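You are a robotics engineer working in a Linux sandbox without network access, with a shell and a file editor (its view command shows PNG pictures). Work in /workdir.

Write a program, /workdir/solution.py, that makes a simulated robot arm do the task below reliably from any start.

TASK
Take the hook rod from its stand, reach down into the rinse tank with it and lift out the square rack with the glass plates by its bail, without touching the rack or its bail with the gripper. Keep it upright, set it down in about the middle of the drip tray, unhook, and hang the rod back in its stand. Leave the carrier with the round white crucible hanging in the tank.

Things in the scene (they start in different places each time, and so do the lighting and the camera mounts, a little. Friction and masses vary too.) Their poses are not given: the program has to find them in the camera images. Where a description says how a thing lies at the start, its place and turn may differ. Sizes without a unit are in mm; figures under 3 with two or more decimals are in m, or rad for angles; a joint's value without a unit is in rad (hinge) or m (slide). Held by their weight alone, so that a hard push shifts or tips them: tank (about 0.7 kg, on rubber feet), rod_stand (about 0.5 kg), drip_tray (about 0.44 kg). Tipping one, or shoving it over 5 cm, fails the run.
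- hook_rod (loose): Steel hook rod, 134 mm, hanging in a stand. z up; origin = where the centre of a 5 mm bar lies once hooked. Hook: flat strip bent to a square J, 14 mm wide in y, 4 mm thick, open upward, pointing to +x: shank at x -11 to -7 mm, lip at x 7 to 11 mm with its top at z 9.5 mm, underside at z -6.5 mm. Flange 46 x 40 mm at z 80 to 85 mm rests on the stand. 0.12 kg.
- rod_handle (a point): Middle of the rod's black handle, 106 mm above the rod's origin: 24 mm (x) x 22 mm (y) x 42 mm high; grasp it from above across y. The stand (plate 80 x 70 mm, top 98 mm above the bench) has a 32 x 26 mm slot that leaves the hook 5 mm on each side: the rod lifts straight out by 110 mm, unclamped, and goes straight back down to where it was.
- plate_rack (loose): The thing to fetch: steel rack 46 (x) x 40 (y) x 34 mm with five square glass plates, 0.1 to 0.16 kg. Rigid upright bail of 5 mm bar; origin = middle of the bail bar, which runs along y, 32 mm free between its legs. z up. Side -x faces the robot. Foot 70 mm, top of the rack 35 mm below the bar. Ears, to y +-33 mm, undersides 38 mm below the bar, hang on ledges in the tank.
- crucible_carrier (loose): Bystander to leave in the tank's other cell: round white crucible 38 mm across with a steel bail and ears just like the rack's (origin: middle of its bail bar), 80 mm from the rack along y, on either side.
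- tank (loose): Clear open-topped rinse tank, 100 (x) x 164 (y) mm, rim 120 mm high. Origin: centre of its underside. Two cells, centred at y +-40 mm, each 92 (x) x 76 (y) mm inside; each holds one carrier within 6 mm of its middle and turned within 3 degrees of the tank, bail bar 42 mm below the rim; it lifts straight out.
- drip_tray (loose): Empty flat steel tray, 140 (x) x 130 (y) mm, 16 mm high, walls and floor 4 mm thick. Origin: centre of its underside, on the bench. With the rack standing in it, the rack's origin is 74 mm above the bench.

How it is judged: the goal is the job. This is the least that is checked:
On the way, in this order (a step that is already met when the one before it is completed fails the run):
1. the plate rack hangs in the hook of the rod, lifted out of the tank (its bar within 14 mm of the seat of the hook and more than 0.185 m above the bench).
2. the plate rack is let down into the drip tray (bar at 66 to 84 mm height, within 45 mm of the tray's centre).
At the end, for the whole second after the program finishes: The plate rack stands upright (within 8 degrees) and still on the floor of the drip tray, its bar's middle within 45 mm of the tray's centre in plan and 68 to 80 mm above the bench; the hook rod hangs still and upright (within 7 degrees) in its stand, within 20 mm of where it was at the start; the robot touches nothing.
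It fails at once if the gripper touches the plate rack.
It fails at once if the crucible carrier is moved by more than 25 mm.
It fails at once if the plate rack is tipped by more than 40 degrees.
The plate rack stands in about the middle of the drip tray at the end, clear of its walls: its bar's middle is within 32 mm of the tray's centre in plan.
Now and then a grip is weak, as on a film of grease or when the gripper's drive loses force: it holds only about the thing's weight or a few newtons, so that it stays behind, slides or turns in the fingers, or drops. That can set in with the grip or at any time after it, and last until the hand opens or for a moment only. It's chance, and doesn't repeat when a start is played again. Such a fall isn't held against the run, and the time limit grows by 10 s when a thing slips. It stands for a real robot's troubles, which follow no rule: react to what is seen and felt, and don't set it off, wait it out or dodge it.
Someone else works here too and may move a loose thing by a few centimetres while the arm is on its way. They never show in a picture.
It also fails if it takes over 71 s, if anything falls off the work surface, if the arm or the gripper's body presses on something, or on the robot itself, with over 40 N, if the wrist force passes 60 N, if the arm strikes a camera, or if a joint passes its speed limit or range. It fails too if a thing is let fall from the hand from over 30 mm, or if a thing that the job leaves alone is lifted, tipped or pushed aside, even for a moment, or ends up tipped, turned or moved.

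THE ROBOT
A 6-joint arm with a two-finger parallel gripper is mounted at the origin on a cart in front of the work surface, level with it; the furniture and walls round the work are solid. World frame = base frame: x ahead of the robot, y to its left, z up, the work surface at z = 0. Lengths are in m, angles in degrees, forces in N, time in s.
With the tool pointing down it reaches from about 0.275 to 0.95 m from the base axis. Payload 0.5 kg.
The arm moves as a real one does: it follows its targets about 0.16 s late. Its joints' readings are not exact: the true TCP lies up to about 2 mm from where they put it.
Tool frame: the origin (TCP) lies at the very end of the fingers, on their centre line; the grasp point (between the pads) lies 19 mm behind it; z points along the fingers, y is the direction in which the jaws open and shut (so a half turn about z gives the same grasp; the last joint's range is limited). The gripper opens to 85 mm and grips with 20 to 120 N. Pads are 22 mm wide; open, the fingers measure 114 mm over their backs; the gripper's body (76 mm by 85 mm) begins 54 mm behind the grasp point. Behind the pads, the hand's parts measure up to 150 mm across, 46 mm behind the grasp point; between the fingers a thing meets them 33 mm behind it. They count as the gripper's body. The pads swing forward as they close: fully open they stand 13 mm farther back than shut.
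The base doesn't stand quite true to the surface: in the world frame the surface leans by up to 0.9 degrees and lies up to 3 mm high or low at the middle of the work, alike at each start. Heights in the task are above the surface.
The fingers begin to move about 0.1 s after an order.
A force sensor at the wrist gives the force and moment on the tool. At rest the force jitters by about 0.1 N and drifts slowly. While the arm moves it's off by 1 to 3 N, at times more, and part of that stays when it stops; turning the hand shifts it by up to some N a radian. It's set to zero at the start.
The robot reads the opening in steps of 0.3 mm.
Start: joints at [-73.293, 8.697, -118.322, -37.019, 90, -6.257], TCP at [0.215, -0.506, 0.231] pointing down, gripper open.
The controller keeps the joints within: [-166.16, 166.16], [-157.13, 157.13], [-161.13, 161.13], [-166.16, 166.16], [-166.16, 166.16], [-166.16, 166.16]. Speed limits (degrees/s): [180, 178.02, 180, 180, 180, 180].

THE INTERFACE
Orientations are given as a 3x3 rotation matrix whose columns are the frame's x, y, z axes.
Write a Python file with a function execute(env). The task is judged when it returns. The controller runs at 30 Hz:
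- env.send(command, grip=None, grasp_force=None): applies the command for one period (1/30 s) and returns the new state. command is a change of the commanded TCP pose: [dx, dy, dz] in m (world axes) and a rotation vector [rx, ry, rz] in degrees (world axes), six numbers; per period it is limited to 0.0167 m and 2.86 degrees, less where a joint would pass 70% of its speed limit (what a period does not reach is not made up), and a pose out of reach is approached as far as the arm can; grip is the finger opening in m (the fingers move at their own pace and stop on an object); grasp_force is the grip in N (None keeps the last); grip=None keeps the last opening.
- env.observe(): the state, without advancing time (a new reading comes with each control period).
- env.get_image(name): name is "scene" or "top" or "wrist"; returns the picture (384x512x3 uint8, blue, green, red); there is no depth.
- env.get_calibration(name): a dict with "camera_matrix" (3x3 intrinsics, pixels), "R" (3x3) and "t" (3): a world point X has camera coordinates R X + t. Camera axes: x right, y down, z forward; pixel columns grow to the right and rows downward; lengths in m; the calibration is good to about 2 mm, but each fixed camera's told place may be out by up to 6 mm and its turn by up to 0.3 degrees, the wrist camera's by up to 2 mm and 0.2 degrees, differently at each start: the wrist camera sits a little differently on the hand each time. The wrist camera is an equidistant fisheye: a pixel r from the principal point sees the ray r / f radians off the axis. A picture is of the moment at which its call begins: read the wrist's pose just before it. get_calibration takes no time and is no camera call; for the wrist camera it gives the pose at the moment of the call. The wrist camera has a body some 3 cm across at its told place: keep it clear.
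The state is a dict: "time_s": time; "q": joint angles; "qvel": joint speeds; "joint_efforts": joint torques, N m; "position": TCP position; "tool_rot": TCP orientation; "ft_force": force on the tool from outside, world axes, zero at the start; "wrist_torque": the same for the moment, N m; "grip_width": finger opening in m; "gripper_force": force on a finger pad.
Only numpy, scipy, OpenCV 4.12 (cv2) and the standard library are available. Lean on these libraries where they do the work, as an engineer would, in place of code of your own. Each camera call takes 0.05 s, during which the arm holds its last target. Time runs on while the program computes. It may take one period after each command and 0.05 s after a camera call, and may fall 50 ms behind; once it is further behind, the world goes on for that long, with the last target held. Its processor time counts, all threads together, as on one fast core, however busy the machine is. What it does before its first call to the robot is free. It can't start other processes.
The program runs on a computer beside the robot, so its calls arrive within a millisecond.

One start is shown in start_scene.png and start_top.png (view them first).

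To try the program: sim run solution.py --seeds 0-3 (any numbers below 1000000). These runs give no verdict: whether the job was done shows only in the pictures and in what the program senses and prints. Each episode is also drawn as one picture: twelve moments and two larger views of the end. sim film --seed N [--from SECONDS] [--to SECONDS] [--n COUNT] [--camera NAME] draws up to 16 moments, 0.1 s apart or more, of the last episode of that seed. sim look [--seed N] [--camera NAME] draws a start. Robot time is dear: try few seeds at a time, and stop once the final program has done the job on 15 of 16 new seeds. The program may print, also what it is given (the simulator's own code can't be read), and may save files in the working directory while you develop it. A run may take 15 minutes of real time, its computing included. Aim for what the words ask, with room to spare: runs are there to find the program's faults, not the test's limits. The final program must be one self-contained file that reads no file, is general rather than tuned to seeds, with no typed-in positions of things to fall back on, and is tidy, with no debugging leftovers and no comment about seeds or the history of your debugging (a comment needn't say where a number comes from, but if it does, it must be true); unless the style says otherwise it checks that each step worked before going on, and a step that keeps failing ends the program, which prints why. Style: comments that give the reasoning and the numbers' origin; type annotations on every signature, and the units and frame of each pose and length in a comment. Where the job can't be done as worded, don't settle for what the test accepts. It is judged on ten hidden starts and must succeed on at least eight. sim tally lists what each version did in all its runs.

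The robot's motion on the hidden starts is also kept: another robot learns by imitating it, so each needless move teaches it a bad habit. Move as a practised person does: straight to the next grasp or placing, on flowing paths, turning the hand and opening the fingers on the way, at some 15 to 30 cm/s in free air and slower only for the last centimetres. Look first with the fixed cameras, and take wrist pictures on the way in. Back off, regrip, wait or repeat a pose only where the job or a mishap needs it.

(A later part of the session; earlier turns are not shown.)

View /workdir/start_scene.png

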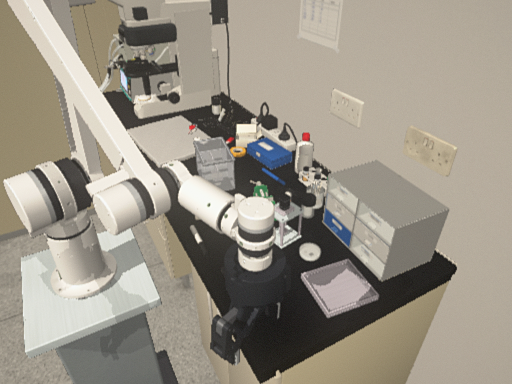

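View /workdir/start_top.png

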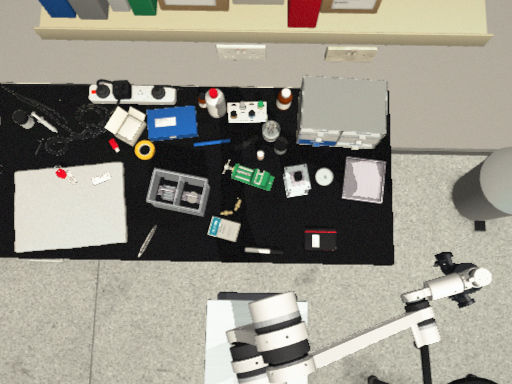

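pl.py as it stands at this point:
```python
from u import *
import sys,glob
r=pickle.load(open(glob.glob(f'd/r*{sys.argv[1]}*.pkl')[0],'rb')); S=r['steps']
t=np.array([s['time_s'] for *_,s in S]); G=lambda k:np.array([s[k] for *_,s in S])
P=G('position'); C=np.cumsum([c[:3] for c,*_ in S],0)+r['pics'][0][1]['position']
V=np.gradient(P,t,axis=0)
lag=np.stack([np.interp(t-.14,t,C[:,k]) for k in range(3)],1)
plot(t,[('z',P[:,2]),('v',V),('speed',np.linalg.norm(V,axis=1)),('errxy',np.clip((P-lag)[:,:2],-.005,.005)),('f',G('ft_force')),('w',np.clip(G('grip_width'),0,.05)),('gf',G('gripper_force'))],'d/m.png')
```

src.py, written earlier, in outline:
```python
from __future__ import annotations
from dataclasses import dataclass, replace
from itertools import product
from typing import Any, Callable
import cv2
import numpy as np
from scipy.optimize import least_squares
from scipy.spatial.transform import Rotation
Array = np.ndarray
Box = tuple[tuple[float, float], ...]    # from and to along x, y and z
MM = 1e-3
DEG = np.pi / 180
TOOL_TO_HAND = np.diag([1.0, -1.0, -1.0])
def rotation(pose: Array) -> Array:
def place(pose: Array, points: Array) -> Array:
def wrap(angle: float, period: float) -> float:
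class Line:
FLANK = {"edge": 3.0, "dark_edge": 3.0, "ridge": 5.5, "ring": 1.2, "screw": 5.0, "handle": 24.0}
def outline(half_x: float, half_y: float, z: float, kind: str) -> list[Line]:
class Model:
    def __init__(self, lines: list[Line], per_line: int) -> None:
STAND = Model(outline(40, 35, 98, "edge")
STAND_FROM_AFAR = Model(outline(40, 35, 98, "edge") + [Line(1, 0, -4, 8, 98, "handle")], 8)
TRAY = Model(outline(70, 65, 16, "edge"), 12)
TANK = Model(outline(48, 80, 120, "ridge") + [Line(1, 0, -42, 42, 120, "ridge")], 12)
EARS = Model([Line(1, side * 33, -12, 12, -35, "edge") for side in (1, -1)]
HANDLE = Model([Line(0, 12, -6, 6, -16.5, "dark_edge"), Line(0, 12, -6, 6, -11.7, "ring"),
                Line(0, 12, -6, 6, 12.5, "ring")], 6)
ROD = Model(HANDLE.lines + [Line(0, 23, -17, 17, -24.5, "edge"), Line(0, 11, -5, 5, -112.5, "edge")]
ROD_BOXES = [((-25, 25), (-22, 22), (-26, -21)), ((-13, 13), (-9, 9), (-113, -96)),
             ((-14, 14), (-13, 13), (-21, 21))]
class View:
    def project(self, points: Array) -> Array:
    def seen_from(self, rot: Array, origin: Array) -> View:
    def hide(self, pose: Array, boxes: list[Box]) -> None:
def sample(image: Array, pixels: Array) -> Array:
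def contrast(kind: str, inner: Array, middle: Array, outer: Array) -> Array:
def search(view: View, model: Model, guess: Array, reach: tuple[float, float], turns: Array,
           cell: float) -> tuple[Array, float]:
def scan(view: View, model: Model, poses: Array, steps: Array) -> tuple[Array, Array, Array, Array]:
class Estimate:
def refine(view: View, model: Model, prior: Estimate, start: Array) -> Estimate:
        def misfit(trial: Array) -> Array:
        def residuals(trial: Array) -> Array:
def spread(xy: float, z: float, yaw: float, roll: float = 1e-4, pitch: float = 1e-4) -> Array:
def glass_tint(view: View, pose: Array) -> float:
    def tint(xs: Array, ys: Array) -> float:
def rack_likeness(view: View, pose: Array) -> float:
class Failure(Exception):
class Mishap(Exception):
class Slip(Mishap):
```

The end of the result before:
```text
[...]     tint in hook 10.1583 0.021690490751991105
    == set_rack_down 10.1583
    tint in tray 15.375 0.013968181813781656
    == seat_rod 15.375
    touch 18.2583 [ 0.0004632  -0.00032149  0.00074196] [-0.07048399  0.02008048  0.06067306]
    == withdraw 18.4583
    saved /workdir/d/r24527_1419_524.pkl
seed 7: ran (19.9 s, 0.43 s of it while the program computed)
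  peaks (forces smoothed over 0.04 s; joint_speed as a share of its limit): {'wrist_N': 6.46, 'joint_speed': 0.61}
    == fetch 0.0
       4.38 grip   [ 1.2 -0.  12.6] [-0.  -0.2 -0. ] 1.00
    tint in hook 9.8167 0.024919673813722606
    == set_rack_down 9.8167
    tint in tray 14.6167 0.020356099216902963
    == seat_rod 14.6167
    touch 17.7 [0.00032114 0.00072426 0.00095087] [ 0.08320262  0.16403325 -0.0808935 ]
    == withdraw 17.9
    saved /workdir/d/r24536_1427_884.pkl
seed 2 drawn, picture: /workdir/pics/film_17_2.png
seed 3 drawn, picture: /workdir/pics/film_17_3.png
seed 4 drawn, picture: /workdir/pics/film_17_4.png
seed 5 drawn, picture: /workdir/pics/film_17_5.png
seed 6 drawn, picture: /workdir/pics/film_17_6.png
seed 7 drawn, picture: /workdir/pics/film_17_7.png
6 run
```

```bash
cd /workdir; awk '/^seed 7:/,/saved/' d/last.txt | grep -v -E 'cell|votes'; awk '/^seed 4:/,/saved/' d/last.txt | grep stand; cat > ends.py <<'E'
import cv2,sys,numpy as np,re
fs=re.findall(r'picture: (\S+)',open('d/last.txt').read())
a=[cv2.putText(cv2.imread(f)[675:].copy(),f[-12:],(300,25),0,.8,(0,255,255),2) for f in fs]
a=[np.hstack([x[50:400,150:600],x[130:330,760:1060].repeat(2,0).repeat(2,1)[:350]]) for x in a]
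for x,f in zip(a,fs): cv2.putText(x,f[-10:-4],(5,25),0,.8,(0,255,255),2)
if len(a)%2: a.append(0*a[0])
cv2.imwrite('d/e.png',np.vstack([np.hstack(a[i:i+2]) for i in range(0,len(a),2)]))
E
python3 ends.py; python3 pl.py 24536
```

View /workdir/d/e.png

View /workdir/d/m.png

```text
seed 7: ran (19.9 s, 0.43 s of it while the program computed)
  peaks (forces smoothed over 0.04 s; joint_speed as a share of its limit): {'wrist_N': 6.46, 'joint_speed': 0.61}
  printed:
    afar stand [0.439 0.003 0.698] 0.69
    afar tank [ 0.472  0.267 -0.436] 0.73
    afar tray [ 0.497 -0.224 -0.262] 0.86
    == fetch 0.0
       2.00 stand  [ 4.348e+02  2.000e-01 -1.000e-01] [-0.  -0.  43.1] 0.81
       2.28 stand  [434.9   0.7  -0.7] [-0.  -0.  42.9] 0.89
       2.57 stand  [434.8   1.1  -1.6] [-0.  -0.  42.8] 1.00
       2.85 stand  [434.6   0.9  -1.9] [-0.  -0.  42.6] 0.95
       3.13 stand  [434.5   0.6  -2.2] [-0.  -0.  42.7] 0.98
       3.42 stand  [434.5   0.5  -2.4] [-0.  -0.  42.7] 1.00
       3.70 stand  [434.7   0.6  -2.2] [-0.  -0.  42.7] 0.94
       4.38 grip   [ 1.2 -0.  12.6] [-0.  -0.2 -0. ] 1.00
       5.75 tank   [470.8 267.4  -1.9] [ -0.   -0.  -26.1] 0.94
       6.03 tank   [471.1 268.1  -1.7] [ -0.   -0.  -26.2] 0.90
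       6.32 tank   [471.5 268.9  -1.8] [ -0.   -0.  -26.2] 0.97
       6.60 tank   [471.9 269.3  -1.7] [  0.   -0.  -26.2] 0.96
       6.88 tank   [472.  269.3  -1.7] [  0.   -0.  -26.3] 1.00
       7.17 tank   [472.1 269.2  -1.8] [  0.   -0.  -26.3] 1.00
       7.45 rod    [ 1.1  0.6 12.3] [-0.1 -1.  -0. ] 0.78
       7.45 tank   [472.3 269.1  -2. ] [  0.   -0.  -26.2] 1.00
    tint in hook 9.8167 0.024919673813722606
    == set_rack_down 9.8167
    tint in tray 14.6167 0.020356099216902963
    == seat_rod 14.6167
      15.20 stand  [434.3   0.5  -2.2] [-0.  -0.  42.8] 0.94
      15.48 stand  [434.5   0.6  -2.2] [-0.  -0.  42.8] 0.97
      15.77 stand  [434.6   0.9  -2.3] [-0.  -0.  42.9] 1.00
      16.05 stand  [434.5   0.6  -2.7] [-0.  -0.  42.8] 0.91
      16.33 stand  [434.5   0.6  -2.9] [-0.  -0.  42.6] 0.91
      16.62 stand  [434.5   0.5  -2.8] [-0.  -0.  42.7] 0.93
      16.90 stand  [434.5   0.5  -2.7] [-0.  -0.  42.7] 0.89
      17.18 stand  [434.6   0.5  -2.5] [-0.  -0.  42.7] 0.89
    touch 17.7 [0.00032114 0.00072426 0.00095087] [ 0.08320262  0.16403325 -0.0808935 ]
    == withdraw 17.9
    saved /workdir/d/r24536_1427_884.pkl
    afar stand [ 0.408 -0.07  -0.436] 0.77
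       1.95 stand  [415.2 -71.8  -3.7] [  0.   -0.  -21.9] 0.92
       2.23 stand  [415.3 -71.4  -4.1] [  0.   -0.  -21.9] 1.00
       2.52 stand  [415.1 -71.3  -4.4] [  0.  -0. -22.] 1.00
       2.80 stand  [415.  -71.4  -4.6] [  0.   -0.  -21.9] 1.00
       3.08 stand  [414.9 -71.7  -4.8] [  0.   -0.  -21.7] 1.00
       3.37 stand  [414.7 -71.8  -4.9] [  0.   -0.  -21.6] 0.94
      14.80 stand  [414.5 -71.   -4.8] [  0.   -0.  -21.3] 0.44
      15.08 stand  [414.6 -71.1  -4.8] [  0.   -0.  -21.5] 0.47
      15.37 stand  [414.7 -71.1  -4.9] [  0.   -0.  -21.9] 0.44
      15.65 stand  [415.  -71.2  -4.9] [  0.   -0.  -21.9] 0.98
      15.93 stand  [414.8 -71.3  -4.9] [  0.   -0.  -22.2] 1.00
      16.22 stand  [414.9 -71.5  -4.7] [  0.  -0. -22.] 1.00
      16.50 stand  [414.8 -71.6  -4.7] [  0.  -0. -22.] 1.00
      16.78 stand  [414.8 -71.7  -4.5] [  0.   -0.  -21.8] 0.89
```

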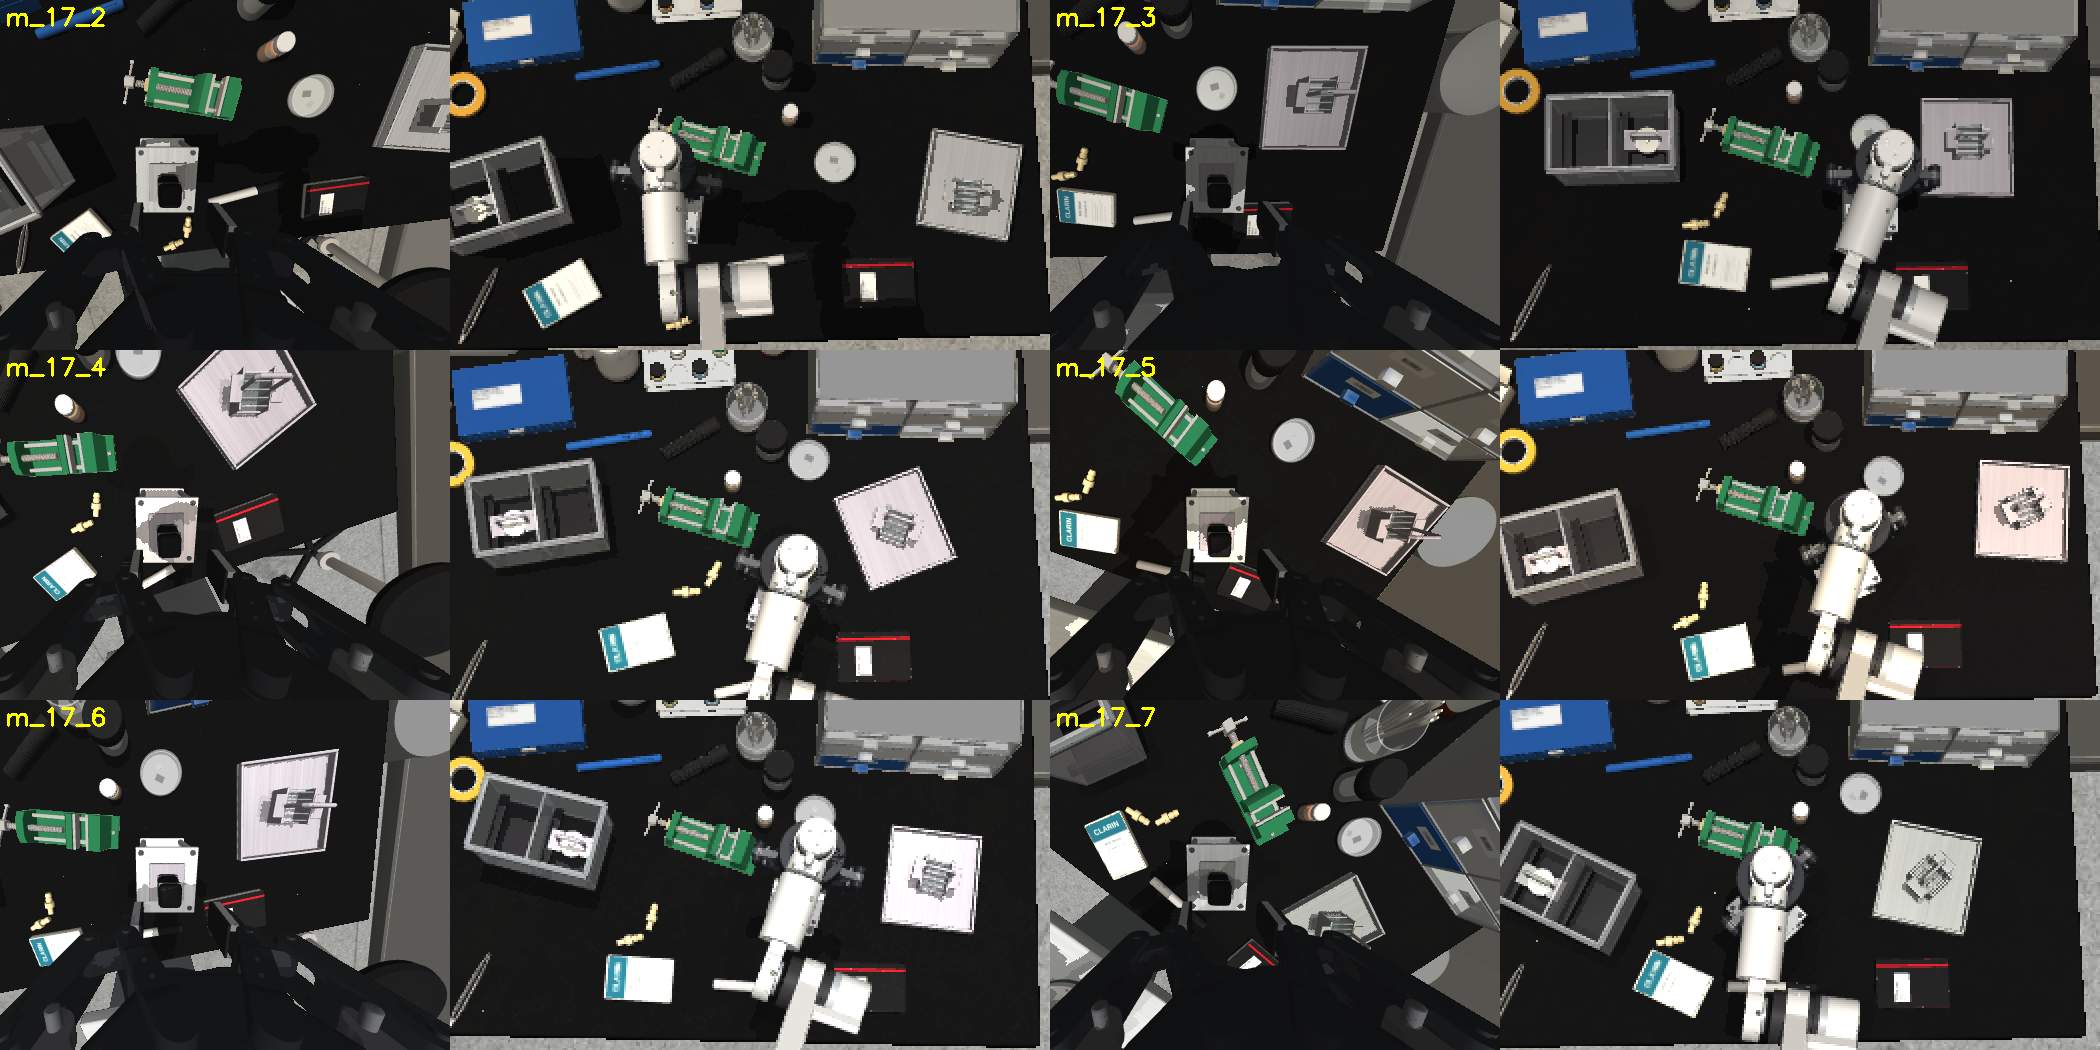

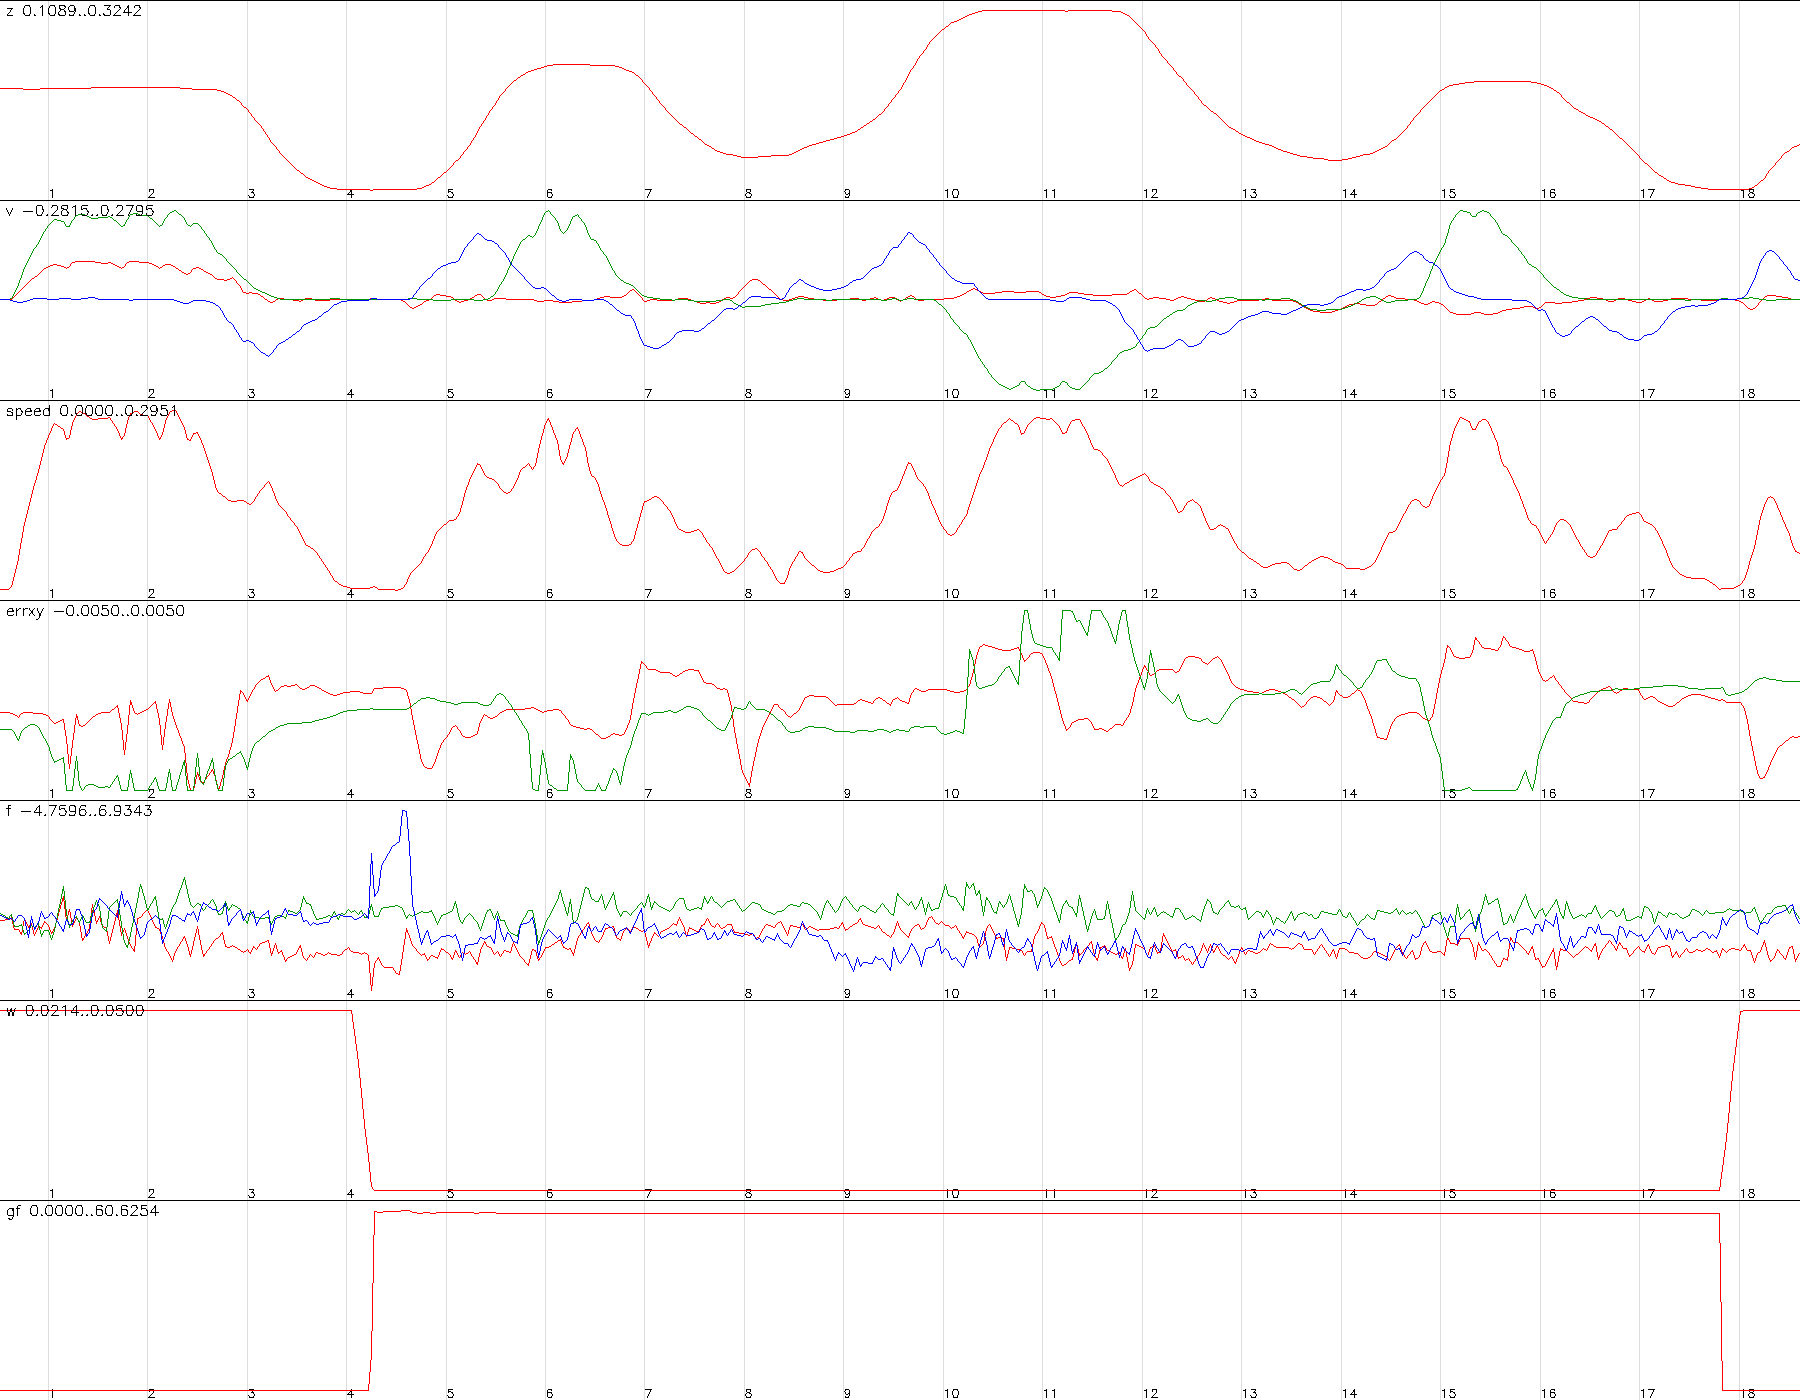

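```bash
cd /workdir; grep cell d/all.txt | awk '{print $NF}' | sort | uniq -c | tr '\n' ' '; echo; grep -B1 'tint in hook' d/all.txt | grep votes; cat > t3.py <<'E'
from src import *
import pickle,glob
def mk(img,c,f): return View(img,cv2.cvtColor(img,cv2.COLOR_BGR2GRAY).astype(np.float32),np.array(c['camera_matrix']),np.array(c['R']),np.array(c['t']),f,np.ones(img.shape[:2],np.uint8))
def t2(view,pose):
    grid=np.stack(np.meshgrid(np.arange(0,21.),np.linspace(-12,12,13),[-35.]),-1)[:,:,0]*MM
    b,g,r=np.moveaxis(sample(view.colour,view.project(place(pose,grid)))+30.,2,0)
    t=1-2*r/(b+g)
    grid=np.stack(np.meshgrid(np.linspace(0,12,5),[-29,-25,25,29],[-35.]),-1)[:,:,0]*MM
    b,g,r=np.moveaxis(sample(view.colour,view.project(place(pose,grid)))+30.,2,0)
    return np.percentile(t,80)-np.median(1-2*r/(b+g))
ims=[]
for f in sorted(glob.glob('d/r*.pkl')):
    r=pickle.load(open(f,'rb')); o=[];o2=[];last=None
    for n,s,c,im in r['pics'][1:]:
        if s['grip_width']>.03 or s['position'][2]<.235: continue
        v=mk(im,c,True).seen_from(s['tool_rot']@TOOL_TO_HAND,s['position']); q=np.array([0,0,-.093,0,0,0])
        o.append(f"{s['time_s']:.0f}:{glass_tint(v,q)*1e3:.0f}/{t2(v,q)*1e3:.0f}")
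        if 9.3<s['time_s']<10.1: last=im
    print(' '.join(o)); ims.append(cv2.resize(last[120:260,230:370],None,fx=2,fy=2))
cv2.imwrite('d/m.png',np.hstack(ims))
E
python3 t3.py
```

View /workdir/d/m.png

```text
      1 0.53       1 0.56       2 0.67       1 0.69 
         votes [-0.78  7.8 ]
         votes [ 7.21 -0.09]
         votes [0.48 6.84]
         votes [0.62 7.18]
         votes [7.28 1.11]
         votes [0.12 6.05]
6:11/12 6:19/18 6:-20/9 7:29/28 7:23/36 9:33/41 10:35/41 11:37/45 11:27/39 11:39/50 11:22/33 12:34/41 12:18/27 15:22/-5 15:-0/5
6:-17/-3 6:7/36 6:-36/27 7:-2/8 7:-6/6 7:2/20 10:46/50 10:38/44 11:36/45 12:41/49 12:36/47 12:61/69 12:17/37 13:62/70 16:-24/-10 16:-13/5
6:-2/10 6:12/7 6:16/9 6:2/7 7:-13/-1 10:36/47 10:27/38 11:40/51 11:32/42 11:48/53 12:37/50 12:31/40 12:34/45 15:15/33
6:1/18 6:3/17 6:-28/8 6:-3/19 7:6/18 7:-12/11 10:16/26 10:17/26 11:14/30 11:14/31 12:23/32 12:16/27 12:23/33 13:22/34 13:17/28 16:-15/2 16:3/26 16:-9/9
6:-3/0 6:-11/20 7:4/6 7:-1/19 10:41/53 10:43/52 11:37/48 11:39/49 12:32/42 12:48/61 12:27/41 13:48/61 13:38/51 16:-5/0 16:-1/13 17:-3/18 17:-4/-0
6:-3/3 6:-17/0 6:2/27 7:-12/-3 7:-2/3 7:-12/-2 10:22/37 10:26/41 11:19/33 12:24/41 12:23/40 12:31/45 12:21/34 13:24/38 13:26/45 16:3/26 16:-9/5
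6:17/8 6:3/12 6:-33/11 7:4/8 7:4/19 10:19/29 11:22/36 11:28/38 11:22/34 12:19/33 12:22/36 12:16/32 15:-7/-2 15:-1/23 16:12/7
Traceback (most recent call last):
  File "/workdir/t3.py", line 19, in <module>
    print(' '.join(o)); ims.append(cv2.resize(last[120:260,230:370],None,fx=2,fy=2))
                                              ~~~~^^^^^^^^^^^^^^^^^
TypeError: 'NoneType' object is not subscriptable
```

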